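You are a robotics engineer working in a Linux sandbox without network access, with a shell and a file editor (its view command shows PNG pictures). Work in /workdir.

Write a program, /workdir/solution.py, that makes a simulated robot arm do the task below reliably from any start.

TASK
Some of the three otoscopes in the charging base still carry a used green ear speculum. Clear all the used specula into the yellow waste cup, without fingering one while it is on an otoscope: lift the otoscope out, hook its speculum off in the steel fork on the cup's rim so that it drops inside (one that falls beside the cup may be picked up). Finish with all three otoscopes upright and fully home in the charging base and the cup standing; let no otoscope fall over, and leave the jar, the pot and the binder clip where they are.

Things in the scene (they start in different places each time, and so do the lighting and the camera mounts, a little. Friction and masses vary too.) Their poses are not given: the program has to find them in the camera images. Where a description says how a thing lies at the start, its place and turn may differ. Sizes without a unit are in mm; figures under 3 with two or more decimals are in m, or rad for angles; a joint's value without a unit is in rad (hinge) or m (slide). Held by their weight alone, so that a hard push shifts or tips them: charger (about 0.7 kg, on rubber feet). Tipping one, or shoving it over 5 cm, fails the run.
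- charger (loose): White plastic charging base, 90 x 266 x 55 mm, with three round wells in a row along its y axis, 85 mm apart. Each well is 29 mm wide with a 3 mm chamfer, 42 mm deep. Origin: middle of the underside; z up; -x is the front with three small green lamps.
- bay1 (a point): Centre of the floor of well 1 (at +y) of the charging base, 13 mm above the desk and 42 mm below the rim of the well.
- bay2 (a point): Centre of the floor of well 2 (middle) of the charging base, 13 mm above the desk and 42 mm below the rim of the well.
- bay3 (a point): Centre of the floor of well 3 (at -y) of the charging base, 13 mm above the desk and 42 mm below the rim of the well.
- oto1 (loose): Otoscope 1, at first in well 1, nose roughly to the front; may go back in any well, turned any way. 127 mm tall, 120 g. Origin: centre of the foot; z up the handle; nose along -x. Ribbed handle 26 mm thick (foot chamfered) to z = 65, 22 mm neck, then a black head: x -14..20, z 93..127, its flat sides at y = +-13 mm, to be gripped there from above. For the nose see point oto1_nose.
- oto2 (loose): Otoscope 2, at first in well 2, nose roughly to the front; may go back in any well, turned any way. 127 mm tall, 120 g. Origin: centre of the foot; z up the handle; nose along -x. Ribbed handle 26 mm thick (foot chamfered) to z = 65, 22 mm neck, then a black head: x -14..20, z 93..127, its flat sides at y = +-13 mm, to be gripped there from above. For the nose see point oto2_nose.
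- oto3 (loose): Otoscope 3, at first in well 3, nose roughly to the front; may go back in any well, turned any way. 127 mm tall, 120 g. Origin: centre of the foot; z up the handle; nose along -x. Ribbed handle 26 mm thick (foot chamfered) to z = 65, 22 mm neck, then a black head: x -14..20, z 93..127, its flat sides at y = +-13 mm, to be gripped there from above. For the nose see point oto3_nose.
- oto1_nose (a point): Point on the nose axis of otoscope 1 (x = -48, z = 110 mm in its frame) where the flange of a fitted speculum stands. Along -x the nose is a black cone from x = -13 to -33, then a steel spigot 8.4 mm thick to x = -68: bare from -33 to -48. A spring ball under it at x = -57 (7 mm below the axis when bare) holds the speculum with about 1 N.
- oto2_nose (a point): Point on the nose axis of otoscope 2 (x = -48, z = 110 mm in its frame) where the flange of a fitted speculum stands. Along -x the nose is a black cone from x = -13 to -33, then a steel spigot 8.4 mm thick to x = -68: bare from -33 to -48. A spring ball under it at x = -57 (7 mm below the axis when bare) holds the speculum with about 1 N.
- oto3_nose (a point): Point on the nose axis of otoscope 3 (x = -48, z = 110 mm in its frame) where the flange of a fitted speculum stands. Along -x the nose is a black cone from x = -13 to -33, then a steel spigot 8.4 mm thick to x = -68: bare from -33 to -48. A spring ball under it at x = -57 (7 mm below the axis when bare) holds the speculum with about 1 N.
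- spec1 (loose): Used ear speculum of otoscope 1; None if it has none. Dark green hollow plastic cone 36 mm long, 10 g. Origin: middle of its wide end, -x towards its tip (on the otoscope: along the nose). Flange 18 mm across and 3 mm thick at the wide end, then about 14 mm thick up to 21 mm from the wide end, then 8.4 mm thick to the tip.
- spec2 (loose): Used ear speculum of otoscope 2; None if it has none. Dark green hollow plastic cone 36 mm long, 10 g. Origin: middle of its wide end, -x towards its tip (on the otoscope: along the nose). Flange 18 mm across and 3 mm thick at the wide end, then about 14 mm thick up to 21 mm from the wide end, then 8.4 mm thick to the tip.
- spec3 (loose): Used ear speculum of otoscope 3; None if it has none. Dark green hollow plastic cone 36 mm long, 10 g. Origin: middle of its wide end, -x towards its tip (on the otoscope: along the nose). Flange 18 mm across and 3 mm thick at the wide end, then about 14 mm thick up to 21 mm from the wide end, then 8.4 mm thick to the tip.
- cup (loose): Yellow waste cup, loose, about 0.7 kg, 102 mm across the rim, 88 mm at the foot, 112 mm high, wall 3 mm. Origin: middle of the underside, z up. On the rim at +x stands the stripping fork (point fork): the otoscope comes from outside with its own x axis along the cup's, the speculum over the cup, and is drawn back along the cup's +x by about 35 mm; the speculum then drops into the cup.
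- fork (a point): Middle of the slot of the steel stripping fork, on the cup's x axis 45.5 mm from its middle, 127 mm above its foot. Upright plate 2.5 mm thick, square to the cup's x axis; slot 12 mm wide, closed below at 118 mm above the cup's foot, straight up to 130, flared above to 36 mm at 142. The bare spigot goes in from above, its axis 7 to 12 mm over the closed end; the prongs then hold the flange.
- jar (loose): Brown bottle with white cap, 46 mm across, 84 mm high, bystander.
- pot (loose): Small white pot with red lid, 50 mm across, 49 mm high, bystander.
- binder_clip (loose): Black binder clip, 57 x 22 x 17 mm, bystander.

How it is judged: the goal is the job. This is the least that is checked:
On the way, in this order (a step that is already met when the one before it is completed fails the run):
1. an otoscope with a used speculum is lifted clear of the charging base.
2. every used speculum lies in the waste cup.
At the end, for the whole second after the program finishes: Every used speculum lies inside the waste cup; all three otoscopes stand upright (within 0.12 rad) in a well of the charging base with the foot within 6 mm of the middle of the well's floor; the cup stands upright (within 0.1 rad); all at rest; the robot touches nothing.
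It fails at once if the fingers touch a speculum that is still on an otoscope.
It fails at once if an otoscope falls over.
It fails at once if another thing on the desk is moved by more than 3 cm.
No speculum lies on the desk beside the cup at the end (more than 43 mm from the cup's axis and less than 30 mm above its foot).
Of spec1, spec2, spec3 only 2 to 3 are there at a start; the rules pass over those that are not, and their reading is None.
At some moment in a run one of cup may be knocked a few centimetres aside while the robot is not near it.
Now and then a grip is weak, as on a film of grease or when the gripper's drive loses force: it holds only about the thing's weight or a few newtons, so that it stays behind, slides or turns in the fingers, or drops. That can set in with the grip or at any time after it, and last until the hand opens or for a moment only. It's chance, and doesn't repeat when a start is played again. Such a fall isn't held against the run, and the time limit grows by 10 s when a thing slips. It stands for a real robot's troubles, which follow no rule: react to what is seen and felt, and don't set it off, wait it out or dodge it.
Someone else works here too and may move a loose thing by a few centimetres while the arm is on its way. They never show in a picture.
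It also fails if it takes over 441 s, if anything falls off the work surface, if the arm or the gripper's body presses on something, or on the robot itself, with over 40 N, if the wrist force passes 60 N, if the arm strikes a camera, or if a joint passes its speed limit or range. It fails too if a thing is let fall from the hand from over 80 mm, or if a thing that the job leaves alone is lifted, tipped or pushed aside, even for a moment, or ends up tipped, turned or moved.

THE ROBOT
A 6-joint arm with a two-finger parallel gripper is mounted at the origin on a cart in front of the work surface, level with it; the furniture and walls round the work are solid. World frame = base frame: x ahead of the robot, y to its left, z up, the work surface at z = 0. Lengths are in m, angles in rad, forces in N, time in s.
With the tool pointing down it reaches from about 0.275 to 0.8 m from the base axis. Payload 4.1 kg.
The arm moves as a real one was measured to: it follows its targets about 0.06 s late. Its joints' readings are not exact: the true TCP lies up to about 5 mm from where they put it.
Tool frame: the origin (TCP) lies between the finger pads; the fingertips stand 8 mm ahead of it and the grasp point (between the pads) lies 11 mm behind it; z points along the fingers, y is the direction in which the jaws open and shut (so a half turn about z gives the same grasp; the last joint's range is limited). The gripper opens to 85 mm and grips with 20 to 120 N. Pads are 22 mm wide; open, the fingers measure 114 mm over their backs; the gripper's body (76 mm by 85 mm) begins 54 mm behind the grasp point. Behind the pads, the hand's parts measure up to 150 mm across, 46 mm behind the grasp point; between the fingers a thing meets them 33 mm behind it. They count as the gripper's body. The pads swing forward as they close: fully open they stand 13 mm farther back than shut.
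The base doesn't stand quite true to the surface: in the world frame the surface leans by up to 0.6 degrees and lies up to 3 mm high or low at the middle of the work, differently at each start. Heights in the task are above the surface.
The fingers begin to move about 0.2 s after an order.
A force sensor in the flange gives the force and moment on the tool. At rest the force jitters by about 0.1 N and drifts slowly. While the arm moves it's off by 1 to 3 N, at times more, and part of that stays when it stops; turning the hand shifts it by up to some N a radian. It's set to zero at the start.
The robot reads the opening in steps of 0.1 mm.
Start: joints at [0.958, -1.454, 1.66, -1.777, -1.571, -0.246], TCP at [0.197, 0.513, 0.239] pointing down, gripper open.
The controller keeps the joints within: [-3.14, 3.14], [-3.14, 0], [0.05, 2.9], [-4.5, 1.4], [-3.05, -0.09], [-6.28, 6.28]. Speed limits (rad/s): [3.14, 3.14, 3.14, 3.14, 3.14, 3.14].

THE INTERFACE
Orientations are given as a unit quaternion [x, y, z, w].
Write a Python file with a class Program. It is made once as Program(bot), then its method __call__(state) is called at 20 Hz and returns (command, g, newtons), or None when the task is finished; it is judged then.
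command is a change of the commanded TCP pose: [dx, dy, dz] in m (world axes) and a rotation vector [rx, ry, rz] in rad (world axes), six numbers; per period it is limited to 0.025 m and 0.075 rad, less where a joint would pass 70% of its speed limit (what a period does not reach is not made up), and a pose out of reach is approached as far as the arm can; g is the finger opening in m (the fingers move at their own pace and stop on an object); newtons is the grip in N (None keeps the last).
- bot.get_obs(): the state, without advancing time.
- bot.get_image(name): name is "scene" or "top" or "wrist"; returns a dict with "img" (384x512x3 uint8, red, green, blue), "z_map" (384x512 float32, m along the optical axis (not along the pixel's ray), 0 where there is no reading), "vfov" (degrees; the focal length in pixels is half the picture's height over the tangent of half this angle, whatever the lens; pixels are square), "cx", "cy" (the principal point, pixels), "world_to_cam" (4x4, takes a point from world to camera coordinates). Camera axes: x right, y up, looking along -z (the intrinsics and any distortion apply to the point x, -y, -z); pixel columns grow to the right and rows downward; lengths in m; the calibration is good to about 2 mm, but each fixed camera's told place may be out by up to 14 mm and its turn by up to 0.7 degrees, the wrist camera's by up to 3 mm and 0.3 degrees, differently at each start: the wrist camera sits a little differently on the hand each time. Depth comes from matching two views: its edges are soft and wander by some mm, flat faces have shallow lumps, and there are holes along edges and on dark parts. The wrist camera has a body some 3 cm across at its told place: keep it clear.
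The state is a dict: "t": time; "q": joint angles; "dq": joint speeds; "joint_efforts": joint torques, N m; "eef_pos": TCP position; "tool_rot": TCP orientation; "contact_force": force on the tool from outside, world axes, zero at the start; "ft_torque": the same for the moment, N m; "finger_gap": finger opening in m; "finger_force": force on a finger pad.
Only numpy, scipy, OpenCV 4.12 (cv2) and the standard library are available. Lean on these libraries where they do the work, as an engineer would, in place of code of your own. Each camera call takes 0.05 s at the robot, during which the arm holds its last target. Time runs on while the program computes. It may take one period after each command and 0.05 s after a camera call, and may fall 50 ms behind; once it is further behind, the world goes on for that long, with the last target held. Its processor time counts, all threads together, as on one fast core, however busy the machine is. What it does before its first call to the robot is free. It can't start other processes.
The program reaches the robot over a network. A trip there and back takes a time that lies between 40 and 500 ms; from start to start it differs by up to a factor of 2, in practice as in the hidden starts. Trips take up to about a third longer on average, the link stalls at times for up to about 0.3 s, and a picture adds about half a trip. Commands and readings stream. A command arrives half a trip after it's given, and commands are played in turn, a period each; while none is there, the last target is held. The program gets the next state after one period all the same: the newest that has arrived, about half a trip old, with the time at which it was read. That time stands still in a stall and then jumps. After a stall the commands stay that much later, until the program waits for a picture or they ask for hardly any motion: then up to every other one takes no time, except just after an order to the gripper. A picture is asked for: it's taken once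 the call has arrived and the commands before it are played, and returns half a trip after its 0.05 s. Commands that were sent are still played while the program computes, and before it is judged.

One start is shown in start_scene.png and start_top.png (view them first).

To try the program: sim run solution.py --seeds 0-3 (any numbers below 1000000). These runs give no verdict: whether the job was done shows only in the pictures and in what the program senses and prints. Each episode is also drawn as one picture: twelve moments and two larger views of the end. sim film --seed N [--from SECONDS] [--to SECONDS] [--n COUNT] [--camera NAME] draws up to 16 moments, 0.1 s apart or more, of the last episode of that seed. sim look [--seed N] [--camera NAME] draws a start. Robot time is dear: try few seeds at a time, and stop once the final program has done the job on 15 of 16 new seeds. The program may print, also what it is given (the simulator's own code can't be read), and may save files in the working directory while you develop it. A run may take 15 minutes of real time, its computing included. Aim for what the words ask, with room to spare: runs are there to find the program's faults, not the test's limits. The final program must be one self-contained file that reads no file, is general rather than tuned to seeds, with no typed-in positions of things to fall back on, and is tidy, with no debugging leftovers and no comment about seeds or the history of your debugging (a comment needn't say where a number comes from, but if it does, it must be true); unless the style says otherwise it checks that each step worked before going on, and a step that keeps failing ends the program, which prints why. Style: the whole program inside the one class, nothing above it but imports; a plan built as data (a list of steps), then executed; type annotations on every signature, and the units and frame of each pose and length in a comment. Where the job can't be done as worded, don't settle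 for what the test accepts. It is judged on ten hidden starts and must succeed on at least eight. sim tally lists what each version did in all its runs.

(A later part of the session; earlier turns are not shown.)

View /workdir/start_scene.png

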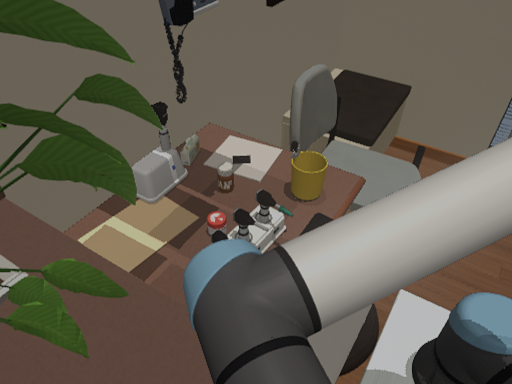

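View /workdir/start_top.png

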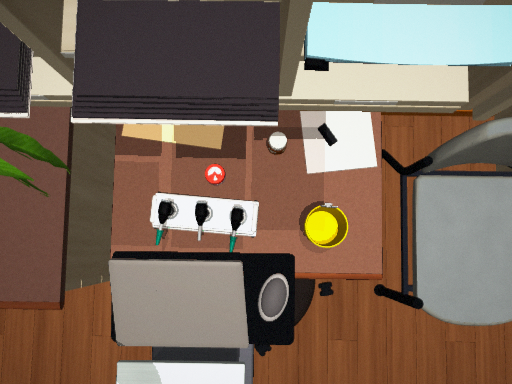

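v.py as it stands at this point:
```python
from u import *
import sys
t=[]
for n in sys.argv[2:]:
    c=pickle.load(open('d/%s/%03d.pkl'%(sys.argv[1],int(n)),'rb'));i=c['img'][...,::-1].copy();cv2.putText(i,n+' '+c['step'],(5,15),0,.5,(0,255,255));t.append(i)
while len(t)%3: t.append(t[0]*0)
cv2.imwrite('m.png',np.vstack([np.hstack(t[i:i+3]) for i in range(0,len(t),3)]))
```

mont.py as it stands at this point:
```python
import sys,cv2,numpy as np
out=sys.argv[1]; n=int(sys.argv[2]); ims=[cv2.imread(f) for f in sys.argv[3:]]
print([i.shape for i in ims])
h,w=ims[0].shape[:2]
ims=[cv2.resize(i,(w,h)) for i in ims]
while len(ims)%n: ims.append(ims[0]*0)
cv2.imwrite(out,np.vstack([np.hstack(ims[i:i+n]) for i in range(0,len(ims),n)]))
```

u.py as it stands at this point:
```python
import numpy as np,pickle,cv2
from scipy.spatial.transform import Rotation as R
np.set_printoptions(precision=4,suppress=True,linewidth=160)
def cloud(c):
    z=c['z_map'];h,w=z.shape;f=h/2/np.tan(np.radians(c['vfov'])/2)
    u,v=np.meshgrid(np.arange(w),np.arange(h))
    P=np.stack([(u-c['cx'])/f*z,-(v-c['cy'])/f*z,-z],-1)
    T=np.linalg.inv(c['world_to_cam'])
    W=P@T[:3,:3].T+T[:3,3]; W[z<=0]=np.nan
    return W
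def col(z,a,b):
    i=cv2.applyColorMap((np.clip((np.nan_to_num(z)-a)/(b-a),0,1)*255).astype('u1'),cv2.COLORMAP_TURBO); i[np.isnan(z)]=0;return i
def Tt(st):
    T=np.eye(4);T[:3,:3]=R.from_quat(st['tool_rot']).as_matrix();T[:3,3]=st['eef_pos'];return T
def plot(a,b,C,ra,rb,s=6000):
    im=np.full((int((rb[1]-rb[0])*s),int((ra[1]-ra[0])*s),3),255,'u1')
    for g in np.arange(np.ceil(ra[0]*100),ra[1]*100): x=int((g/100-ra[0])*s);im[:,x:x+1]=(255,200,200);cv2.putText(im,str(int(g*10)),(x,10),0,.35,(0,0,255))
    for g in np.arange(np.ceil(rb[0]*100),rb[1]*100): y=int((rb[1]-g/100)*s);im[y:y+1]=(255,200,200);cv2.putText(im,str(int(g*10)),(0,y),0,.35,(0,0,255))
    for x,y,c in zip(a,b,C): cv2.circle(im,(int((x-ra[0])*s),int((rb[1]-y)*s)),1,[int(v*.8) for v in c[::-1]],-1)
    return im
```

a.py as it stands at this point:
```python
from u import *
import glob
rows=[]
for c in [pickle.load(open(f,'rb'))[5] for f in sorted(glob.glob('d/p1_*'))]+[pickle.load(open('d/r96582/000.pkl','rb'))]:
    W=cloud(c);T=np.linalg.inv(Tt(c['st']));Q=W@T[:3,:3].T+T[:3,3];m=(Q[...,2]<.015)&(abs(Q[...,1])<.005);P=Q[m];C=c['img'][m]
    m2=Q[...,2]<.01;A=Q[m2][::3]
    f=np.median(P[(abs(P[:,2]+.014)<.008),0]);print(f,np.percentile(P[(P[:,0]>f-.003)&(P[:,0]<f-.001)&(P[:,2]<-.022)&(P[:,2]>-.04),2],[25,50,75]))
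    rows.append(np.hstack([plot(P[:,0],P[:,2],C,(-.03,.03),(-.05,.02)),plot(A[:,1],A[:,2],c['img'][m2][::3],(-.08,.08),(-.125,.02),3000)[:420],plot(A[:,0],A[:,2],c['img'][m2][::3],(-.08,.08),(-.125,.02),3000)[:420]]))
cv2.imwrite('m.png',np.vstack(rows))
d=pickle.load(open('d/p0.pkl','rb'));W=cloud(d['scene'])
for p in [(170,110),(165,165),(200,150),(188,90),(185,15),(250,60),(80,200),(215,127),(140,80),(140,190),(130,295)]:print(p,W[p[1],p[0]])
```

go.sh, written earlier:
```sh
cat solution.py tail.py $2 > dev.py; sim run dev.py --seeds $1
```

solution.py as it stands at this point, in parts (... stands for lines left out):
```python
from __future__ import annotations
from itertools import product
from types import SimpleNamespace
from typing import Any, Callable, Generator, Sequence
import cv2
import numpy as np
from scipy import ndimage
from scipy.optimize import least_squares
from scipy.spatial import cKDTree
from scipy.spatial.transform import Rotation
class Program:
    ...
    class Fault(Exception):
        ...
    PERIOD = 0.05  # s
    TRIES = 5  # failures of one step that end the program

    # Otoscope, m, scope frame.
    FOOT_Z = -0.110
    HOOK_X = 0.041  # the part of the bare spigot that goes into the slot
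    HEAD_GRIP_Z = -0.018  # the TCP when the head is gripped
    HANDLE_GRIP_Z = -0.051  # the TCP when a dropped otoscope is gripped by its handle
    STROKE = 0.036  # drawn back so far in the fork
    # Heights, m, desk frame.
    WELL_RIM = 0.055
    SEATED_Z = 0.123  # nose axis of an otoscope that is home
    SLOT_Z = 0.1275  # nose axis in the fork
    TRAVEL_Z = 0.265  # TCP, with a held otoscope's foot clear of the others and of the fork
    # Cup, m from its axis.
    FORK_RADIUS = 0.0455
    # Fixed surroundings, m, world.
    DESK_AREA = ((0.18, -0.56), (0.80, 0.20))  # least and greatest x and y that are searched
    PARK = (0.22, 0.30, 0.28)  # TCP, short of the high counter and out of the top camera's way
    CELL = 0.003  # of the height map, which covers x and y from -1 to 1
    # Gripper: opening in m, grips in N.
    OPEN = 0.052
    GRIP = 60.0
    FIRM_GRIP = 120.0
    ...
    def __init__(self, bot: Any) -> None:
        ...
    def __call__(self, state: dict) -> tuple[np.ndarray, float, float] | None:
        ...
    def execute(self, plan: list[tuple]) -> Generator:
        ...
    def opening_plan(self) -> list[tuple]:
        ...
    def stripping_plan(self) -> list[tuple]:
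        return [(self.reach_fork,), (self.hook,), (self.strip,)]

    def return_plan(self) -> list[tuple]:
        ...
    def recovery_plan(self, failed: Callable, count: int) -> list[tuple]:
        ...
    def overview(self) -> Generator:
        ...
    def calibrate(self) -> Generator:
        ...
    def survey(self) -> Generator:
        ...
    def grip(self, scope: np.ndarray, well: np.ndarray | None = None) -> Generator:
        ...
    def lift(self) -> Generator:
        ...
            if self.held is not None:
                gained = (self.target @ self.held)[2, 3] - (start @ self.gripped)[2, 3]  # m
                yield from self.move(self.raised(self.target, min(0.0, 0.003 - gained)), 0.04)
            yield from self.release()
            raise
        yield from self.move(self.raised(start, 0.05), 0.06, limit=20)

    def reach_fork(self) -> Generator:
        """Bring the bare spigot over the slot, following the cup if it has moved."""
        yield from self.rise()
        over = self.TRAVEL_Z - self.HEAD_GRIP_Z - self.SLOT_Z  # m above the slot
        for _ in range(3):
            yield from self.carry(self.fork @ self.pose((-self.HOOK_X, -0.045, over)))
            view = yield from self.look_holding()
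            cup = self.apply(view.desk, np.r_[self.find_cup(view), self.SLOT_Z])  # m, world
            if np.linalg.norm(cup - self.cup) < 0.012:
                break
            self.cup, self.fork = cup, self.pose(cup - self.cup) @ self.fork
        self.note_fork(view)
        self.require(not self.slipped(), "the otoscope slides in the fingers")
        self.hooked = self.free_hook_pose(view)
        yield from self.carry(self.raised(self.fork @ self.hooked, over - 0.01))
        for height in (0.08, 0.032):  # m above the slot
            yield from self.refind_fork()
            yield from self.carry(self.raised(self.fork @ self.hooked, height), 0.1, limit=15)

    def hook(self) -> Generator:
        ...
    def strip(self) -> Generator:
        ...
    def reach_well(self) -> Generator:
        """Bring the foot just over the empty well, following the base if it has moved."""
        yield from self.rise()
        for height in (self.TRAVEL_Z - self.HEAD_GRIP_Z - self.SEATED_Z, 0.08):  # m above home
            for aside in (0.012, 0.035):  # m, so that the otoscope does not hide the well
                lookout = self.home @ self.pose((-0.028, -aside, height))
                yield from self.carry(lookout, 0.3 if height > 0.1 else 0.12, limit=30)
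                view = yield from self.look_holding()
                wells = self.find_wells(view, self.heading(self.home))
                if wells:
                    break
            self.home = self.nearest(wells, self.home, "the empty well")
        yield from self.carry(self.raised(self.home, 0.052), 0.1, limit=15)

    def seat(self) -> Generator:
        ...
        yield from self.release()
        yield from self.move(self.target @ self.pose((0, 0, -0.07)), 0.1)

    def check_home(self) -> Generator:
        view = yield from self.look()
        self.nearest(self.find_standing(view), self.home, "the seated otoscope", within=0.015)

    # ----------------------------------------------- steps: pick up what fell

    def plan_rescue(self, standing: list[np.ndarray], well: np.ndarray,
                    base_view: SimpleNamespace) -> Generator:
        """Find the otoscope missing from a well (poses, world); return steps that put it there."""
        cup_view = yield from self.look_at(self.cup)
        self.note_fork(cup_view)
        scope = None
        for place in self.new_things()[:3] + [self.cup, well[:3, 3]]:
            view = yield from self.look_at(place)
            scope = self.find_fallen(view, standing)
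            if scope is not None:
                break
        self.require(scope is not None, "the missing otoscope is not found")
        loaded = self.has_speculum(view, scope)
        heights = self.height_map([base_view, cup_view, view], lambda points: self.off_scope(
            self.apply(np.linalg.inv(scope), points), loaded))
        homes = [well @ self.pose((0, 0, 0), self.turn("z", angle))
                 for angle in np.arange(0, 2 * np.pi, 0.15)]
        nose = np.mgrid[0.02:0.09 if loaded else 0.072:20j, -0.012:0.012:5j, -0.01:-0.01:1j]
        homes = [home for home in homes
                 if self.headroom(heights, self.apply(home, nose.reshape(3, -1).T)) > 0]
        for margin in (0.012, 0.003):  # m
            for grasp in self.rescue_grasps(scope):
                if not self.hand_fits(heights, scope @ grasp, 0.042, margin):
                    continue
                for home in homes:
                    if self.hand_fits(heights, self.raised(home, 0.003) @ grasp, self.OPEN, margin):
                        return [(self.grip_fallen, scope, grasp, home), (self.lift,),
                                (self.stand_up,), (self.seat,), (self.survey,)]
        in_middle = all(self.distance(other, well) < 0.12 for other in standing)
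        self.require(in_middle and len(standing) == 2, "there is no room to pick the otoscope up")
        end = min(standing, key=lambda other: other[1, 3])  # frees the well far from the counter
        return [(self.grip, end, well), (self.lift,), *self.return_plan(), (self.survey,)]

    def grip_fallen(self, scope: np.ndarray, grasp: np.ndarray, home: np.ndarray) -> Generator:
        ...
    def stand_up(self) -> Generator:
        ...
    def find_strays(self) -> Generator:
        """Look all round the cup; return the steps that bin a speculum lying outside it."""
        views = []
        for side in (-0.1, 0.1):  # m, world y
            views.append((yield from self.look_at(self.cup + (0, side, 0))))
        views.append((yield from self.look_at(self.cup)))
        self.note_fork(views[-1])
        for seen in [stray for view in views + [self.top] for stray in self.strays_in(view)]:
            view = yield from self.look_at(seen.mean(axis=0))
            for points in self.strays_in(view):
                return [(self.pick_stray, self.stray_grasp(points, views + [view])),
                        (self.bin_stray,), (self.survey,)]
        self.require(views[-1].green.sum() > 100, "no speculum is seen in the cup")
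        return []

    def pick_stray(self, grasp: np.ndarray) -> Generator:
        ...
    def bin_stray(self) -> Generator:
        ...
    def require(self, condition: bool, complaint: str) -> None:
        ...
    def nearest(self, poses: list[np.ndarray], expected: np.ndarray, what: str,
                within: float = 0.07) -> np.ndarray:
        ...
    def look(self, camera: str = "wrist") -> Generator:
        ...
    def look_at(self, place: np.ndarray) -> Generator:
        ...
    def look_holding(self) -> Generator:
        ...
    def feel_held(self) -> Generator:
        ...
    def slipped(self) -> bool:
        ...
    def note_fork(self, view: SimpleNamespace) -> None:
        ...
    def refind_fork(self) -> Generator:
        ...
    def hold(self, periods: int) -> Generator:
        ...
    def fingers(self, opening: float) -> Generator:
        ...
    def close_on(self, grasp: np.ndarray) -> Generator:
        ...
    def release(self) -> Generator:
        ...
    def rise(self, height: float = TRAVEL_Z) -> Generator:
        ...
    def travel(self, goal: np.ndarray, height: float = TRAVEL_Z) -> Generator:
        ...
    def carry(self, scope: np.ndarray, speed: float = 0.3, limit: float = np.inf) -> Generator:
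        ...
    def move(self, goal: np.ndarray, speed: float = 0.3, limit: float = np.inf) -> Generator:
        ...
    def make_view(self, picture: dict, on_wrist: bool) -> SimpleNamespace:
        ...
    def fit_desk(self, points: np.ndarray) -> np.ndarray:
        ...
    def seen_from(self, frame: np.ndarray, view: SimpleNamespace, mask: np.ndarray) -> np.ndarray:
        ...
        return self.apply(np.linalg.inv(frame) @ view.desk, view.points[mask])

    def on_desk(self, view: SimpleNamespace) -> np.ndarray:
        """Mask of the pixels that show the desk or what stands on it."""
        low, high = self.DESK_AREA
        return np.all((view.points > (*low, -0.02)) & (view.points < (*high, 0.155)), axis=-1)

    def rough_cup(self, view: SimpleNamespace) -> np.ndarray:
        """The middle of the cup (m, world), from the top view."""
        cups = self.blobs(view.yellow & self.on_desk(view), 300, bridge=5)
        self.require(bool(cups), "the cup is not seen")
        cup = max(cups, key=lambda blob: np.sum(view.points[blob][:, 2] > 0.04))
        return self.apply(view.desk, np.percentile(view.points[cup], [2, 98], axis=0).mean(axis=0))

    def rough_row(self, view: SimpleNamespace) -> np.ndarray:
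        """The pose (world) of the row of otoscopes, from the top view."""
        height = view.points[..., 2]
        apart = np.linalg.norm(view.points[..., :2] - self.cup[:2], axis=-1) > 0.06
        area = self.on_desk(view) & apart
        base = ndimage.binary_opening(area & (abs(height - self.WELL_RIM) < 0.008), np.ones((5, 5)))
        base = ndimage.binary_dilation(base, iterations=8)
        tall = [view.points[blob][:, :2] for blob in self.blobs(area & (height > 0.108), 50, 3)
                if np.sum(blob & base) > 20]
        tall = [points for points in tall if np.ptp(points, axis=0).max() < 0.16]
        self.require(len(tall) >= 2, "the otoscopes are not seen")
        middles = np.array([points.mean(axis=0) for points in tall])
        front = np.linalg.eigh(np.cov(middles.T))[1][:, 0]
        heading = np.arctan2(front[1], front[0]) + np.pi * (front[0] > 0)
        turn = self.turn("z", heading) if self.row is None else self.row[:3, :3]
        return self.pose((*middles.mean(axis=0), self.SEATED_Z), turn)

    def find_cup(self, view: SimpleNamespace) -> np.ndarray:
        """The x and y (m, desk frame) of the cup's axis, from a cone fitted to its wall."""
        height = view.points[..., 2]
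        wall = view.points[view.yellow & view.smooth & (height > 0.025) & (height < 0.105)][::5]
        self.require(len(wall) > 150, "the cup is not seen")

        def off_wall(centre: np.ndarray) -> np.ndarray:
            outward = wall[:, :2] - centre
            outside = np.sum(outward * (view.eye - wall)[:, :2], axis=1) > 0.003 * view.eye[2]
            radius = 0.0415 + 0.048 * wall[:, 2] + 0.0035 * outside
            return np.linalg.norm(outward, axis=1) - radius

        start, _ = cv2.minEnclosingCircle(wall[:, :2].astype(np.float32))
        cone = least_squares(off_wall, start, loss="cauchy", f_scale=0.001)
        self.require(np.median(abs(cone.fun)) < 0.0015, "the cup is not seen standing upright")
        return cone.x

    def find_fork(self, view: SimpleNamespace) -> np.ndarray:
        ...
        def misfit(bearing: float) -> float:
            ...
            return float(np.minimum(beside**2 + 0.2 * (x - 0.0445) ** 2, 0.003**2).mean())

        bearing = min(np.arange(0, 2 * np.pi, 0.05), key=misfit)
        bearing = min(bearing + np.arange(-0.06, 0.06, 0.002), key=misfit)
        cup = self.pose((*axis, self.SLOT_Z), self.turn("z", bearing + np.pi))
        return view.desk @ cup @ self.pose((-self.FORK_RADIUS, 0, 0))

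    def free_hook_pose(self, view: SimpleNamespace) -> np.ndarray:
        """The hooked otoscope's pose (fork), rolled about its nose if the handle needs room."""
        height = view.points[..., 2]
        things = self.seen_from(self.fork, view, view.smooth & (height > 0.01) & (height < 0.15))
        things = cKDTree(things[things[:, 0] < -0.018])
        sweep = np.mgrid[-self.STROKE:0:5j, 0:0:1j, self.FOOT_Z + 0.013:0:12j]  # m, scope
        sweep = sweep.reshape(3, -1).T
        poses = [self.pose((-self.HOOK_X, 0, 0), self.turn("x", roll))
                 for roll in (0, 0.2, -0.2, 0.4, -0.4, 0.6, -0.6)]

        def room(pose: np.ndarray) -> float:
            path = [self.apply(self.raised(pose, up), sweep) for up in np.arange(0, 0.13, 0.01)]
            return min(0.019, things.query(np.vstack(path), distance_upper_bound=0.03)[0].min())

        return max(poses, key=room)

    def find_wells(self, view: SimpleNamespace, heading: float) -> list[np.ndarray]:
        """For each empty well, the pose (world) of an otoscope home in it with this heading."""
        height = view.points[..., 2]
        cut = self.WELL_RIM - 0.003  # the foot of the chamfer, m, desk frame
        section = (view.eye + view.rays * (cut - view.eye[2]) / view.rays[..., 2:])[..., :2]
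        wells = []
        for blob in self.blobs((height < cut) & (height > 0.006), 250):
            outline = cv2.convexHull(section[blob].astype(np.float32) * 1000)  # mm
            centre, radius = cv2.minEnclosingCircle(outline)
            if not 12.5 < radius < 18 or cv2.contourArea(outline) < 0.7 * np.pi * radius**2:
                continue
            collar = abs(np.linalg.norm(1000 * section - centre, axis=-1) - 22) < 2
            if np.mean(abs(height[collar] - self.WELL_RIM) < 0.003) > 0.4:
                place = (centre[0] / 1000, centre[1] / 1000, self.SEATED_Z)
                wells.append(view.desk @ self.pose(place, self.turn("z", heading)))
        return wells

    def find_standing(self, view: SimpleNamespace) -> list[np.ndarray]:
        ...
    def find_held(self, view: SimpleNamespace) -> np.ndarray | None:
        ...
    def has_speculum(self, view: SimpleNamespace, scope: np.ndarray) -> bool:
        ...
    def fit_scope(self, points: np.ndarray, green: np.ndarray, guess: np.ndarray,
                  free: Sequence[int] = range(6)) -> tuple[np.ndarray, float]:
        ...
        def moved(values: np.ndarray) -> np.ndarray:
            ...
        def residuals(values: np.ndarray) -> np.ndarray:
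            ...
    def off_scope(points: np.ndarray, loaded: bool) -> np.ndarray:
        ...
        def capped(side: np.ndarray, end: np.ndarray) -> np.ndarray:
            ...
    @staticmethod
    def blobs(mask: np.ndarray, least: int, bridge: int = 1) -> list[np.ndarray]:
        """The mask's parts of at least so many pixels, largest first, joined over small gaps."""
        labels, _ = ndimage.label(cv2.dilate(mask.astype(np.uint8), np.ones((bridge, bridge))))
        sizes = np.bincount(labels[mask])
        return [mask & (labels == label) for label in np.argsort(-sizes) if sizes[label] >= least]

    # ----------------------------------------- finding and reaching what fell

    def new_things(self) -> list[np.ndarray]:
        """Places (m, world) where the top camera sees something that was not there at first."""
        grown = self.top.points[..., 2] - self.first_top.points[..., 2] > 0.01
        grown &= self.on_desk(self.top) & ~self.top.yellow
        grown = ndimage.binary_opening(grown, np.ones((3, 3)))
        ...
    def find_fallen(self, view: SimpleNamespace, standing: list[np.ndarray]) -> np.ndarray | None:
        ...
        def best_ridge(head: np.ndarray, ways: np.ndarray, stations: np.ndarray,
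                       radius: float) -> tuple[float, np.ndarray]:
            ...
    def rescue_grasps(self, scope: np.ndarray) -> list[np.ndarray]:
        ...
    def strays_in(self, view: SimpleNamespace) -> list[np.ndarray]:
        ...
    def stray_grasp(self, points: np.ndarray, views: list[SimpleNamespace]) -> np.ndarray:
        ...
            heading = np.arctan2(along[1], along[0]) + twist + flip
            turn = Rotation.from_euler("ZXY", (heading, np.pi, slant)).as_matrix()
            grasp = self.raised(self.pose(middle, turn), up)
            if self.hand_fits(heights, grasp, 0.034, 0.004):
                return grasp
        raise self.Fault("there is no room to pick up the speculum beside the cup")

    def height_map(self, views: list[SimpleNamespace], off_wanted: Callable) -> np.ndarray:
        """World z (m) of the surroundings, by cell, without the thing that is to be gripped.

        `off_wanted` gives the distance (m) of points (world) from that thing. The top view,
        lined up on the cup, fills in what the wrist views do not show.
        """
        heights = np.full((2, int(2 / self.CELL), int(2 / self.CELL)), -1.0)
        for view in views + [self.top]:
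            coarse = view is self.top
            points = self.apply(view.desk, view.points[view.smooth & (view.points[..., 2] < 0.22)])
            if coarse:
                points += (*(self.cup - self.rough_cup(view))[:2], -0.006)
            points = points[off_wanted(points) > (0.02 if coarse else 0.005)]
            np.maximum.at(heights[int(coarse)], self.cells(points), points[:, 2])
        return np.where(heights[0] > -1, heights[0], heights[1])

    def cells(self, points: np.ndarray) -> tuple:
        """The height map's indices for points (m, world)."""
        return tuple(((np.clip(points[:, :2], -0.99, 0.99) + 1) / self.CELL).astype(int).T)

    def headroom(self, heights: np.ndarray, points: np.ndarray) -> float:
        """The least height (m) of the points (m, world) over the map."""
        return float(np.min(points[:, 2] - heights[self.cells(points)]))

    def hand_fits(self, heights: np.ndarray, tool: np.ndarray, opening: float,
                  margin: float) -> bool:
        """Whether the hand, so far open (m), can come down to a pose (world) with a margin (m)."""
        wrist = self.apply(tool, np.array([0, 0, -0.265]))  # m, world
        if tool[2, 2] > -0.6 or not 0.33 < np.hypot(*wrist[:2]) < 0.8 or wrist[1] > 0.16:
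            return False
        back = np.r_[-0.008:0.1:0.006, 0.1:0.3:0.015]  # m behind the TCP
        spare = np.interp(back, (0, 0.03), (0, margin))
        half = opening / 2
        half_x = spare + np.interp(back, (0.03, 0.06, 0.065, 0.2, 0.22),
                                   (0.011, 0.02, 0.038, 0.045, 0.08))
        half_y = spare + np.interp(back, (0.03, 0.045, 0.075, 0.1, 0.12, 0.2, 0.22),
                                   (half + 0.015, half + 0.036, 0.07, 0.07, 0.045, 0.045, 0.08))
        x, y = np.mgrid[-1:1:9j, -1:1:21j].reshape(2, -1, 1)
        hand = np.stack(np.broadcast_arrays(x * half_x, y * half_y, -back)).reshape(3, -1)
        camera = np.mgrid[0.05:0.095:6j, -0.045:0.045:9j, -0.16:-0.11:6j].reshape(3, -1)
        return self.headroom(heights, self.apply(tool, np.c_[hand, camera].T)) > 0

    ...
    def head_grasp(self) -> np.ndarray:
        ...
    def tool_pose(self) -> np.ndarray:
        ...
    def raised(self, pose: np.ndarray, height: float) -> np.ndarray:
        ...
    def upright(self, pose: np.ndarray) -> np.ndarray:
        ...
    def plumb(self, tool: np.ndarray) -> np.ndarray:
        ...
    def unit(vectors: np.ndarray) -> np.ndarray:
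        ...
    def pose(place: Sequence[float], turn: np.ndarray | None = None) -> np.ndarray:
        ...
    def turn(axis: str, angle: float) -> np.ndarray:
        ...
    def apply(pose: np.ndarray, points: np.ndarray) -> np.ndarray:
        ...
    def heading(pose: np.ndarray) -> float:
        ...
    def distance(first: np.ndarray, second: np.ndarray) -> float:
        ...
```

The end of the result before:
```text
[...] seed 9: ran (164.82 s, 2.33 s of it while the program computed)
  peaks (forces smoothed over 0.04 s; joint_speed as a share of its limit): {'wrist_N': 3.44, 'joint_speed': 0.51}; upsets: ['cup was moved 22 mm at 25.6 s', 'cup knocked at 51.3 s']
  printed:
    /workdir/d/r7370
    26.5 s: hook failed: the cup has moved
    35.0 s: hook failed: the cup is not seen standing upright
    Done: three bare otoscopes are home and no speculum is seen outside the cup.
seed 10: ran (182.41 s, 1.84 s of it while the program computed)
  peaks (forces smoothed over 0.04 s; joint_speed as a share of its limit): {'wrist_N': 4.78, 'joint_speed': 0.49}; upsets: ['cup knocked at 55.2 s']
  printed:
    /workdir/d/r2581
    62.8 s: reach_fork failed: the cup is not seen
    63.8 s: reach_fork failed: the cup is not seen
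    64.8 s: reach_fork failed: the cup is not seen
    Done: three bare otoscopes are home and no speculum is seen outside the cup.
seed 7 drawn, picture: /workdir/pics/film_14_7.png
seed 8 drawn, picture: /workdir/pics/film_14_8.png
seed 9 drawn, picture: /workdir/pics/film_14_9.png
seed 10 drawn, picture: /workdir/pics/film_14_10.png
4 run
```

```bash
cd /workdir; grep -E '^(2[4-9]|3.|4[0-6])\.' d/r7370/txt; grep -E 'fork|^6.\.' d/r2581/txt | head -50; a=$(grep -E '^35.0 VIEW' d/r7370/txt | cut -d' ' -f3); b=$(grep -E '^62.8 VIEW' d/r2581/txt | cut -d' ' -f3); python3 v.py r7370 $((a-2)) $((a-1)) $a; mv m.png m0.png; python3 v.py r2581 7 $b 0; mv m.png m1.png; python3 mont.py m.png 1 m0.png m1.png
```

View /workdir/m.png

```text
24.9 VIEW 9 reach_fork gap 25.3 ff 60 lag 0.2 [-5.   1.8 -1.9]
24.9     held [  0.2   0.4 -17.6] [-180.     0.3    0. ] 1.0
24.9     fork [ 569.7 -299.7  124.8] [  -0.3   -0.5 -124.7]
26.5 VIEW 10 hook gap 25.3 ff 60 lag 0.2 [-5.4  1.6 -1.9]
26.5     held [  0.3   0.4 -17.6] [-180.     0.3    0. ] 1.0
26.5     fork [ 551.  -310.5  125. ] [  -0.3   -0.5 -125.3]
29.2 VIEW 11 reach_fork gap 25.3 ff 60 lag 0.1 [-4.8  1.8 -3. ]
29.2     held [  0.3   0.4 -17.7] [-180.     0.2    0. ] 1.0
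29.2     fork [ 550.8 -311.1  124.9] [  -0.3   -0.6 -124.5]
31.4 VIEW 12 reach_fork gap 25.3 ff 60 lag 0.2 [-5.9  1.9 -3. ]
31.4     held [  0.2   0.3 -17.7] [-180.     0.3    0. ] 0.99
31.4     fork [ 550.7 -310.5  124.8] [  -0.3   -0.4 -124.5]
33.4 VIEW 13 reach_fork gap 25.3 ff 60 lag 0.2 [-5.1  1.2 -2.8]
33.4     held [  0.4   0.4 -17.6] [-180.     0.2    0. ] 1.0
33.4     fork [ 550.7 -310.6  124.9] [  -0.3   -0.4 -125.1]
35.0 VIEW 14 hook gap 25.3 ff 60 lag 0.2 [-4.5  2.4 -3.1]
35.0     held [  0.3   0.4 -17.7] [-180.     0.3    0. ] 1.0
38.3 VIEW 15 reach_fork gap 25.3 ff 60 lag 0.1 [-4.7  1.8 -1.8]
38.3     held [  0.3   0.4 -17.6] [-180.     0.3    0. ] 0.99
38.3     fork [ 550.9 -311.   124.9] [  -0.3   -0.5 -124.7]
40.6 VIEW 16 reach_fork gap 25.3 ff 60 lag 0.2 [-5.7  1.8 -2.7]
40.6     held [  0.2   0.4 -17.7] [-180.     0.3    0. ] 1.0
40.6     fork [ 550.9 -310.8  124.8] [  -0.3   -0.4 -125. ]
42.5 VIEW 17 reach_fork gap 25.3 ff 60 lag 0.2 [-5.3  2.  -2.6]
42.5     held [  0.3   0.4 -17.7] [-180.     0.2    0. ] 1.0
42.5     fork [ 550.8 -310.6  124.9] [  -0.3   -0.4 -125.1]
44.2 VIEW 18 hook gap 25.3 ff 60 lag 0.2 [-5.2  1.7 -2.7]
44.2     held [  0.3   0.5 -17.7] [-180.     0.2    0. ] 1.0
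44.2     fork [ 550.4 -310.1  125. ] [  -0.3   -0.4 -124.7]
9.2     fork [ 474.4 -412.4  125.6] [ 0.3 -0.1 91. ]
23.8 VIEW 7 reach_fork gap 25.3 ff 59 lag 0.1 [-0.2 -0.7 -1.7]
23.8     fork [ 473.6 -412.1  125.7] [ 0.5 -0.3 90.4]
24.9 VIEW 8 reach_fork gap 25.3 ff 59 lag 0.1 [-0.6 -0.5 -1. ]
24.9     fork [ 474.4 -412.   125.5] [ 0.6 -0.3 91.2]
26.7 VIEW 9 reach_fork gap 25.3 ff 59 lag 0.2 [-0.1 -0.9 -1.1]
26.7     fork [ 475.1 -411.9  125.7] [ 0.5 -0.3 91.9]
28.5     fork [ 474.4 -411.8  125.8] [ 0.5 -0.3 91.1]
31.4     fork [ 473.8 -411.7  126. ] [ 0.5 -0.3 90.3]
62.8 VIEW 21 reach_fork gap 25.3 ff 60 lag 0.2 [-0.1 -0.4 -1. ]
62.8     held [  0.8   0.2 -17.9] [-180.     0.2    0. ] 1.0
63.8 VIEW 22 reach_fork gap 25.3 ff 60 lag 0.1 [ 0.2 -0.2 -1.5]
63.8     held [  0.9   0.2 -17.9] [-180.     0.2    0. ] 1.0
64.8 VIEW 23 reach_fork gap 25.3 ff 60 lag 0.1 [-0.6 -0.8 -0.2]
64.8     held [  0.7   0.2 -17.9] [-180.     0.2    0. ] 0.99
68.5 VIEW 24 reach_well gap 25.3 ff 60 lag 0.1 [ 2.6 -2.2 -1.1]
68.5     held [  0.8   0.2 -18. ] [-180.     0.2    0. ] 1.0
68.5     well [554.6  42.2 122.2] [  -0.2   -0.3 -157.2]
83.2     fork [ 512.  -337.6  125.6] [ 0.3 -0.1 91.7]
98.0 VIEW 34 reach_fork gap 25.3 ff 60 lag 0.1 [-0.4 -1.  -0.9]
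98.0     fork [ 510.9 -337.4  125.8] [ 0.6 -0.3 91.1]
99.0 VIEW 35 reach_fork gap 25.3 ff 60 lag 0.1 [ 0.3 -1.1 -1.5]
99.0     fork [ 511.8 -337.4  125.5] [ 0.6 -0.3 92. ]
100.9 VIEW 36 reach_fork gap 25.3 ff 60 lag 0.1 [-0.  -0.8 -0.7]
100.9     fork [ 512.1 -337.1  125.8] [ 0.6 -0.3 92.3]
102.3     fork [ 511.7 -337.2  126. ] [ 0.6 -0.3 91.7]
105.2     fork [ 511.3 -337.2  126.1] [ 0.6 -0.3 91.2]
137.3 VIEW 48 reach_fork gap 25.3 ff 60 lag 0.2 [ 0.2 -0.9 -1.2]
137.3     fork [ 510.9 -337.5  125.7] [ 0.6 -0.3 91.1]
138.4 VIEW 49 reach_fork gap 25.3 ff 60 lag 0.1 [-0.3 -1.8 -0.7]
138.4     fork [ 512.1 -337.4  125.6] [ 0.6 -0.3 92.5]
140.2 VIEW 50 reach_fork gap 25.3 ff 60 lag 0.1 [-0.1 -1.2 -0.8]
140.2     fork [ 512.3 -337.2  125.8] [ 0.6 -0.3 92.5]
141.7     fork [ 511.9 -337.1  126. ] [ 0.6 -0.3 91.9]
144.7     fork [ 511.1 -337.2  126.1] [ 0.6 -0.3 91.1]
166.3     fork [ 511.3 -337.6  125.7] [ 0.4 -0.1 91. ]
180.8     fork [ 511.3 -337.7  125.7] [ 0.4 -0.1 91.2]
[(384, 1536, 3), (384, 1536, 3)]
```

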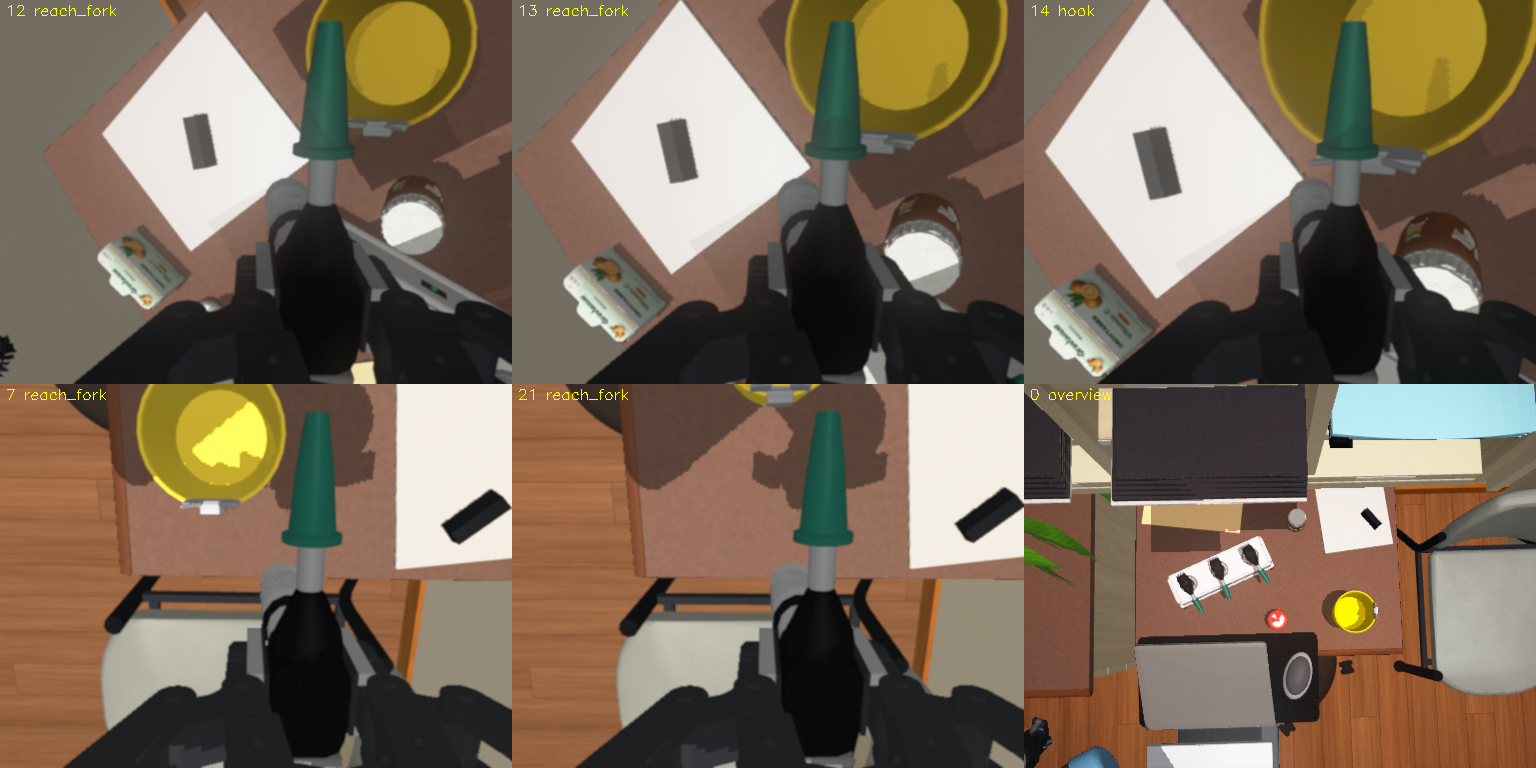

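```bash
cd /workdir; python3 - <<'E'
s=open('solution.py').read()
def rep(a,b):
    global s
    assert s.count(a)==1,a
    s=s.replace(a,b)
def span(a,b,new):
    global s
    i=s.index(a);j=s.index(b,i);s=s[:i]+new+s[j:]
span('    def reach_fork','        for height in (0.08, 0.032)','''    def sight_fork(self) -> Generator:
        """Carry the otoscope to where the fork is in plain view, following a cup that has moved."""
        yield from self.rise()
        lookout = self.pose((-0.02, -0.085, self.CARRY_Z - self.SLOT_Z))  # scope pose, fork
        for _ in range(4):
            yield from self.carry(self.fork @ lookout)
            view = yield from self.look_holding()
            moved = (self.rough_cup(view) - self.cup) * (1, 1, 0)  # m, world
            if np.linalg.norm(moved) < 0.02:
                before = self.fork
                self.note_fork(view)
                if self.distance(before, self.fork) < 0.012:
                    break
            else:
                self.cup, self.fork = self.cup + moved, self.pose(moved) @ self.fork
        self.require(not self.slipped(), "the otoscope slides in the fingers")
        return [(self.choose_roll, view)]

    def choose_roll(self, view: SimpleNamespace) -> Generator:
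        """Roll the otoscope about its nose no more than its handle needs to pass beside the cup."""
        yield from self.hold(1)
        heights = self.height_map([view], self.off_cup, ceiling=0.155)
        for roll in (0, 0.15, -0.15, 0.3, -0.3, 0.45, -0.45, 0.6, -0.6):
            self.hooked = self.pose((-self.HOOK_X, 0, 0), self.turn("x", roll))
            if self.stroke_fits(heights, self.fork @ self.hooked, 0.007):
                return
        raise self.Fault("there is no room in front of the fork")

    def reach_fork(self) -> Generator:
        """Bring the bare spigot down to just over the slot, watching that the cup stays put."""
        yield from self.carry(self.raised(self.fork @ self.hooked, self.CARRY_Z - self.SLOT_Z))
''')
rep("[(self.reach_fork,), (self.hook,)","[(self.sight_fork,), (self.reach_fork,), (self.hook,)")
rep("self.TRAVEL_Z - self.HEAD_GRIP_Z - self.SEATED_Z","self.CARRY_Z - self.SEATED_Z")
rep("    # Cup, m from its axis.\n","    CARRY_Z = TRAVEL_Z - HEAD_GRIP_Z  # nose axis at that height\n    # Cup, m from its axis.\n")
rep('''        at_fork = ''','''        if failed == self.choose_roll:
            return self.return_plan() + [(self.turn_cup,), (self.survey,)]
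        at_fork = ''')
rep('''    # ----------------------------------------------- steps: pick''','''    def turn_cup(self) -> Generator:
        """Pinch the cup's rim and turn it on the spot until its fork faces free desk."""
        views = []
        for ahead in (-0.07, 0.07, 0):  # m
            views.append((yield from self.look_at(self.cup + ahead * self.row[:3, 0])))
        self.note_fork(views[-1])
        heights = self.height_map(views, self.off_cup)
        cup = self.fork @ self.pose((self.FORK_RADIUS, 0, 0))  # world

        def turned(pose: np.ndarray, angle: float) -> np.ndarray:
            return cup @ self.pose((0, 0, 0), self.turn("z", angle)) @ np.linalg.inv(cup) @ pose

        hooked = self.fork @ self.pose((-self.HOOK_X, 0, 0))  # world
        rim = cup @ self.pose((0, 0.0485, -0.032), self.turn("x", np.pi - 0.06))  # tool, world
        for angle, place in product(sorted(np.arange(-3, 3.1, 0.4), key=abs), (-1.6, -0.8, -2.4)):
            arc = [turned(rim, place + part) for part in np.linspace(0, angle, int(abs(angle) * 7) + 2)]
            if (self.stroke_fits(heights, turned(hooked, angle), 0.014)
                    and all(self.hand_fits(heights, tool, 0.026, 0.008) for tool in arc)):
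                break
        else:
            raise self.Fault("there is no room round the cup")
        self.opening = 0.026
        yield from self.travel(self.raised(arc[0], 0.04))
        yield from self.move(arc[0], 0.03, limit=10)
        yield from self.fingers(0.0)
        try:
            for tool in arc[1:]:
                yield from self.move(tool, 0.03, limit=25)
        except self.Fault:
            yield from self.fingers(0.026)
            raise
        yield from self.fingers(0.026)
        wanted = turned(self.fork, angle)
        self.note_fork((yield from self.look_at(self.cup)))
        self.require(self.distance(wanted, self.fork) < 0.015, "the cup has not turned")

    # ----------------------------------------------- steps: pick''')
rep("[base_view, cup_view, view], lambda points: self.off_scope(\n            self.apply(np.linalg.inv(scope), points), loaded))",
 "\n            [base_view, cup_view, view, self.top],\n            lambda points: self.off_scope(self.apply(np.linalg.inv(scope), points), loaded))")
rep("views + [view])),","views + [view, self.top])),")
span('    def free_hook_pose','    def find_wells','')
rep("off_wanted: Callable) -> np.ndarray:","off_wanted: Callable,\n                   ceiling: float = 0.22) -> np.ndarray:")
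rep('''from that thing. The top view,
        lined up on the cup, fills in what the wrist views do not show.''','''from that thing. Points over the
        ceiling (m, desk frame) are left out. The top view, lined up on the cup, only fills in
        what the wrist views do not show.''')
rep("        for view in views + [self.top]:\n            coarse","        for view in views:\n            coarse")
rep("            points = self.apply(view.desk, view.points[view.smooth & (view.points[..., 2] < 0.22)])","            points = view.points[view.smooth & (view.points[..., 2] < ceiling)]\n            points = self.apply(view.desk, points)")
rep('''    def hand_fits(''','''    def off_cup(self, points: np.ndarray) -> np.ndarray:
        """How far (m) points (m, world) are outside the cup's rim and the fork's bracket."""
        return np.linalg.norm(points[:, :2] - self.cup[:2], axis=1) - 0.054

    def stroke_fits(self, heights: np.ndarray, hooked: np.ndarray, margin: float) -> bool:
        """Whether an otoscope can come down to this pose (world) and draw back, by a margin (m)."""
        x, y, z = np.mgrid[-1:1:11j, -1:1:11j, self.FOOT_Z - 0.004:0:20j].reshape(3, -1)
        handle = np.c_[x * (0.013 + margin), y * (0.013 + margin), z][np.hypot(x, y) <= 1]  # scope
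        stroke = [hooked @ self.pose((-back, 0, 0)) for back in np.linspace(0, self.STROKE, 5)]
        return all(self.headroom(heights, self.apply(scope, handle)) > 0
                   and self.hand_fits(heights, scope @ self.head_grasp(), 0.026, margin)
                   for scope in stroke)

    def hand_fits(''')
rep("0.33 < np.hypot","0.3 < np.hypot")
rep('"""The middle of the cup (m, world), from the top view."""','"""The middle (m, world) of what is seen of the cup."""')
rep("    # ----------------------------------------- finding and reaching what fell","    # ----------------------------------------------------- finding what fell")
rep("    def height_map(","    # ------------------------------------------------------------- clearance\n\n    def height_map(")
open('solution.py','w').write(s)
E
cat >> u.py <<'E'
import glob,importlib
fmt=lambda T:'%s %s'%(np.round(T[:3,3]*1e3,1),np.round(R.from_matrix(T[:3,:3]).as_euler('xyz',degrees=True),1))
def load(f,p=None):
    import solution
    c=pickle.load(open(f,'rb'));p=p or solution.Program(None);p.state=c['st'];p.camera_shift=c['shift'];p.held=c['held'];p.home=c['home'];p.fork=c['fork']
    return p,p.make_view(c,c['wrist']),c
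E
cat > a.py <<'E'
from u import *
from scipy.optimize import least_squares as ls
for n in (2,11,12,13,14,18,19):
    p,v,c=load('d/r7370/%03d.pkl'%n);h=v.points[...,2];w=v.points[v.yellow&v.smooth&(h>.025)&(h<.105)]
    r=ls(lambda x:np.linalg.norm(w[:,:2]-x[:2],axis=1)-.0415-.048*w[:,2],w.mean(0)[:2],loss='cauchy',f_scale=.001)
    try: cc=p.find_cup(v)
    except Exception as e: cc=e
    print(n,fmt(v.desk),r.x,np.percentile(r.fun,[5,25,50,75,95])*1e3,cc,cv2.minEnclosingCircle(w[::5,:2].astype('f4')))
for f in sorted(glob.glob('d/r*/007.pkl')):
    p,v,c=load(f);p.note_fork(v);H=p.height_map([v],p.off_cup,.155)
    print(f,c['step'],[int(p.stroke_fits(H,p.fork@p.pose((-.041,0,0),p.turn('x',r)),.007)) for r in np.arange(-.6,.61,.15)],p.rough_cup(v)-p.cup)
E
python3 a.py
```

```text
2 [0. 0. 2.] [-0.2  0.6 -0. ] [ 0.5428 -0.3381] [-0.6048 -0.2242  0.0397  0.2905  0.6299] [ 0.5428 -0.3381] ((0.5428924560546875, -0.33826351165771484), 0.047175779938697815)
11 [0.  0.  1.5] [-0.3  0.6 -0. ] [ 0.5237 -0.3492] [-0.5849 -0.2438 -0.0088  0.2406  0.6777] [ 0.5237 -0.3492] ((0.5238886475563049, -0.34951040148735046), 0.047221727669239044)
12 [0.  0.  0.8] [-0.2  0.5 -0. ] [ 0.5238 -0.3484] [-0.3636 -0.0651  0.1182  0.2982  0.5762] [ 0.5238 -0.3484] ((0.5237996578216553, -0.3488329350948334), 0.047185126692056656)
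13 [0.  0.  1.1] [-0.2  0.5 -0. ] [ 0.5235 -0.3483] [-0.4561 -0.1482  0.0591  0.2541  0.5273] [ 0.5235 -0.3483] ((0.6803986430168152, -0.3332175612449646), 0.20250505208969116)
14 [0.  0.  1.3] [-0.2  0.5 -0. ] [ 0.5234 -0.3479] [-0.4112 -0.1267  0.057   0.2433  0.5225] the cup is not seen standing upright ((0.6826377511024475, -0.33421972393989563), 0.2025819718837738)
18 [0.  0.  1.3] [-0.2  0.5 -0. ] [ 0.5234 -0.3479] [-0.4454 -0.1363  0.0548  0.251   0.563 ] [ 0.5235 -0.3479] ((0.6817917823791504, -0.3168543577194214), 0.202736496925354)
19 [0.  0.  1.4] [-0.2  0.5 -0. ] [ 0.5233 -0.3479] [-0.4271 -0.144   0.0449  0.2341  0.5287] [ 0.5233 -0.3479] ((0.6826354265213013, -0.3334411382675171), 0.20131322741508484)
d/r2581/007.pkl reach_fork [1, 1, 1, 1, 1, 1, 1, 1, 1] [-0.0007 -0.0014 -0.0677]
d/r432/007.pkl reach_fork [1, 1, 1, 1, 1, 1, 1, 1, 1] [ 0.0016 -0.0001 -0.0679]
d/r7370/007.pkl reach_fork [0, 0, 0, 0, 0, 0, 0, 0, 0] [-0.0006  0.0004 -0.0679]
d/r9869/007.pkl reach_fork [1, 1, 1, 1, 1, 1, 1, 1, 1] [-0.0001  0.0021 -0.0681]
```

```bash
cd /workdir; python3 - <<'E'
s=open('solution.py').read()
def rep(a,b):
    global s
    assert s.count(a)==1,a
    s=s.replace(a,b)
def span(a,b,new):
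    global s
    i=s.index(a);j=s.index(b,i);s=s[:i]+new+s[j:]
span('    def rough_cup','    def rough_row','''    def cup_points(self, view: SimpleNamespace) -> np.ndarray:
        """The yellow points (m, desk frame) that belong to the cup."""
        yellow = view.points[view.yellow & view.smooth & self.on_desk(view)]
        yellow = yellow[yellow[:, 2] > 0.005]
        self.require(len(yellow) > 100, "the cup is not seen")
        return yellow[np.linalg.norm((yellow - np.median(yellow, axis=0))[:, :2], axis=1) < 0.1]

    def rough_cup(self, view: SimpleNamespace) -> np.ndarray:
        """The middle (m, world) of what is seen of the cup."""
        middle = np.percentile(self.cup_points(view), [2, 98], axis=0).mean(axis=0)
        return self.apply(view.desk, middle)

''')
rep('''        height = view.points[..., 2]
        wall = view.points[view.yellow & view.smooth & (height > 0.025) & (height < 0.105)][::5]
''','''        wall = self.cup_points(view)
        wall = wall[(wall[:, 2] > 0.025) & (wall[:, 2] < 0.105)][::5]
''')
open('solution.py','w').write(s)
E
cat > a.py <<'E'
from u import *
p,v,c=load('d/r7370/007.pkl');p.note_fork(v);H=p.height_map([v],p.off_cup,.155)
m=v.smooth&(v.points[...,2]>.012)&(v.points[...,2]<.155);P=p.seen_from(p.fork,v,m)
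cv2.imwrite('m.png',np.hstack([cv2.resize(c['img'][...,::-1],(800,600)),plot(P[:,0],P[:,1],c['img'][m],(-.15,.1),(-.1,.1001),3000)]))
for f in sorted(glob.glob('d/r*/000.pkl')):
    p,v,c=load(f);print(len(p.cup_points(v)),p.rough_cup(v),np.percentile(v.points[v.yellow&p.on_desk(v)&(v.points[...,2]>.005)],[2,98],axis=0).mean(0))
E
python3 a.py
```

View /workdir/m.png

```text
1036 [ 0.4726 -0.37    0.0443] [ 0.4705 -0.3623  0.052 ]
1042 [ 0.4964 -0.3585  0.0561] [ 0.4934 -0.3546  0.0532]
1003 [ 0.5626 -0.3425  0.0535] [ 0.5593 -0.3374  0.0527]
1102 [ 0.4562 -0.4225  0.0503] [ 0.4566 -0.4224  0.0543]
```

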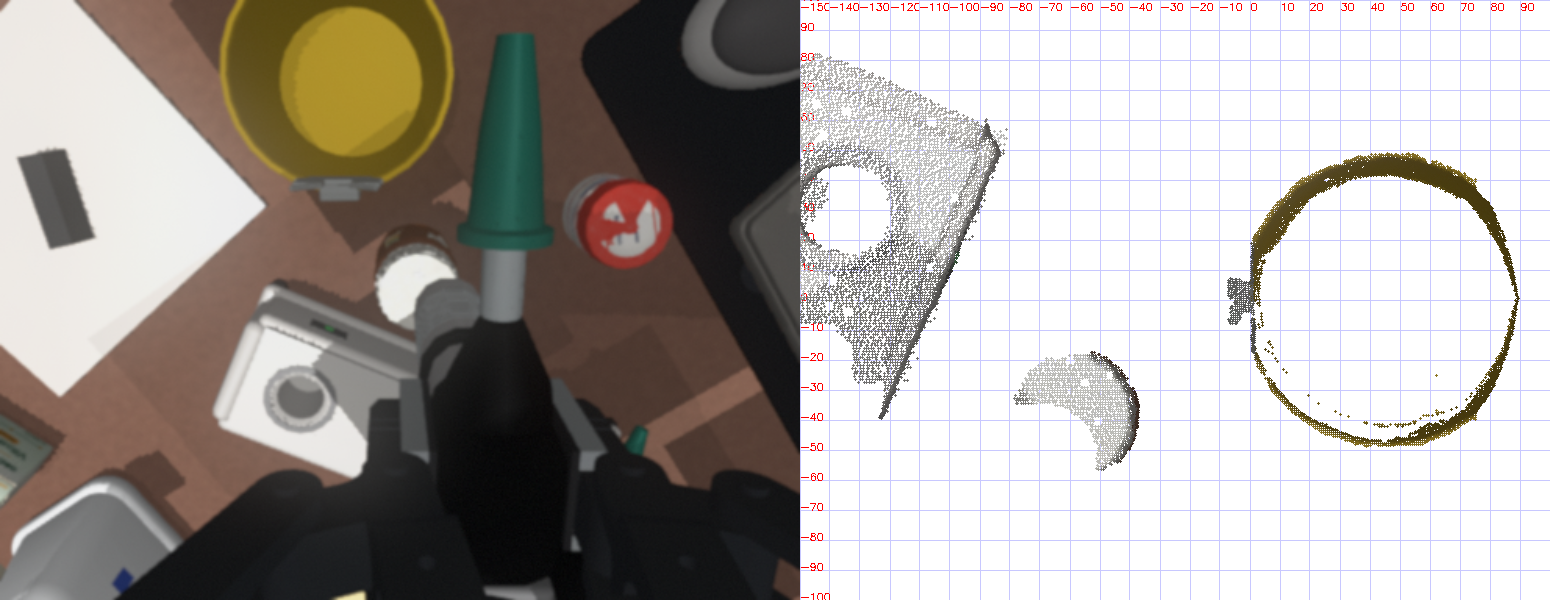

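```bash
cd /workdir; cat > ed.py <<'E'
s=open('solution.py').read()
def rep(a,b):
    global s
    assert s.count(a)==1,a
    s=s.replace(a,b)
def span(a,b,new):
    global s
    i=s.index(a);j=s.index(b,i);s=s[:i]+new+s[j:]
def save(): open('solution.py','w').write(s)
E
python3 - <<'E'
from ed import *
span('    def cup_points','    def rough_cup','''    def cup_mask(self, view: SimpleNamespace) -> np.ndarray:
        """Mask of the yellow pixels that belong to the cup."""
        yellow = view.yellow & self.on_desk(view) & (view.points[..., 2] > 0.005)
        self.require(yellow.sum() > 100, "the cup is not seen")
        middle = np.median(view.points[yellow], axis=0)
        return yellow & (np.linalg.norm(view.points[..., :2] - middle[:2], axis=-1) < 0.1)

''')
rep("np.percentile(self.cup_points(view),","np.percentile(view.points[self.cup_mask(view)],")
rep("wall = self.cup_points(view)","wall = view.points[self.cup_mask(view) & view.smooth]")
rep("for roll in (0, 0.15, -0.15, 0.3, -0.3, 0.45, -0.45, 0.6, -0.6):","for margin, roll in product((0.008, 0.004), (0, 0.12, -0.12, 0.25, -0.25, 0.4, -0.4)):")
rep("self.hooked, 0.007)","self.hooked, margin)")
rep("STROKE = 0.036","STROKE = 0.034")
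save()
E
cat > t_turn.py <<'E'
B2=Program
class Program(B2):
    once=True
    def choose_roll(s,v):
        if s.once: s.once=False; s.f0=s.fork; raise s.Fault('TEST blocked')
        return (yield from super().choose_roll(v))
    def stroke_fits(s,h,k,m):
        return k[:3,0]@s.f0[:3,0]<.5 and super().stroke_fits(h,k,m)
    def check_home(s):
        yield from super().check_home()
        if not s.loaded: yield None
E
cat > t_drop.py <<'E'
B2=Program
class Program(B2):
    k=0
    def __call__(s,st):
        r=super().__call__(st)
        if r is None: return r
        w=s.where()
        if hasattr(s,'dir') and not hasattr(s,'when'):
            g=np.random.default_rng(int(s.dir.split('/r')[-1]));s.when=(['sight_fork','reach_well'][g.integers(2)],g.integers(40,60));print(s.when)
        if hasattr(s,'when') and (w.startswith(s.when[0]) or s.k):
            s.k+=1
            if s.when[1]<s.k<s.when[1]+8: return r[0],.04,r[2]
        return r
    def survey(s):
        p=yield from super().survey()
        if s.k and len(p)>8: print('TEST recovered'); yield None
        return p
E
rm -rf d/r*; sh go.sh 9 t_turn.py; sh go.sh 11-12 t_drop.py
```

```text
seed 9: stopped at 46.75 s: the force at the wrist passed 60 N (46.75 s, 0.65 s of it while the program computed)
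  peaks (forces smoothed over 0.04 s; joint_speed as a share of its limit): {'wrist_N': 60.86, 'joint_speed': 0.51}; upsets: ['cup was moved 22 mm at 44.7 s']
  printed:
    /workdir/d/r7370
    21.7 s: choose_roll failed: TEST blocked
    46.5 s: turn_cup failed: met 13 N on the way
seed 9 drawn, picture: /workdir/pics/film_15_9.png
1 run
seed 11: ran (126.49 s, 11.65 s of it while the program computed)
  peaks (forces smoothed over 0.04 s; joint_speed as a share of its limit): {'wrist_N': 3.9, 'joint_speed': 0.53}; upsets: ['cup knocked at 30.2 s']
  printed:
    /workdir/d/r3595
    ('reach_well', np.int64(47))
    29.2 s: choose_roll failed: there is no room in front of the fork
    34.6 s: reach_well failed: the otoscope has left the fingers
    51.8 s: plan_rescue failed: there is no room to pick the otoscope up
    69.5 s: plan_rescue failed: there is no room to pick the otoscope up
    87.4 s: plan_rescue failed: there is no room to pick the otoscope up
    105.2 s: plan_rescue failed: there is no room to pick the otoscope up
    122.7 s: plan_rescue failed: there is no room to pick the otoscope up
    Giving up: plan_rescue failed 5 times, last because there is no room to pick the otoscope up.
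seed 12: ran (134.44 s, 9.38 s of it while the program computed)
  peaks (forces smoothed over 0.04 s; joint_speed as a share of its limit): {'wrist_N': 3.91, 'joint_speed': 0.51}; upsets: ['cup knocked at 11.3 s']
  printed:
    /workdir/d/r4500
    ('reach_well', np.int64(50))
    44.9 s: reach_well failed: the otoscope has left the fingers
    61.5 s: plan_rescue failed: there is no room to pick the otoscope up
    79.8 s: plan_rescue failed: there is no room to pick the otoscope up
    97.0 s: plan_rescue failed: there is no room to pick the otoscope up
    114.5 s: plan_rescue failed: there is no room to pick the otoscope up
    131.6 s: plan_rescue failed: there is no room to pick the otoscope up
    Giving up: plan_rescue failed 5 times, last because there is no room to pick the otoscope up.
seed 11 drawn, picture: /workdir/pics/film_17_11.png
seed 12 drawn, picture: /workdir/pics/film_17_12.png
2 run
```

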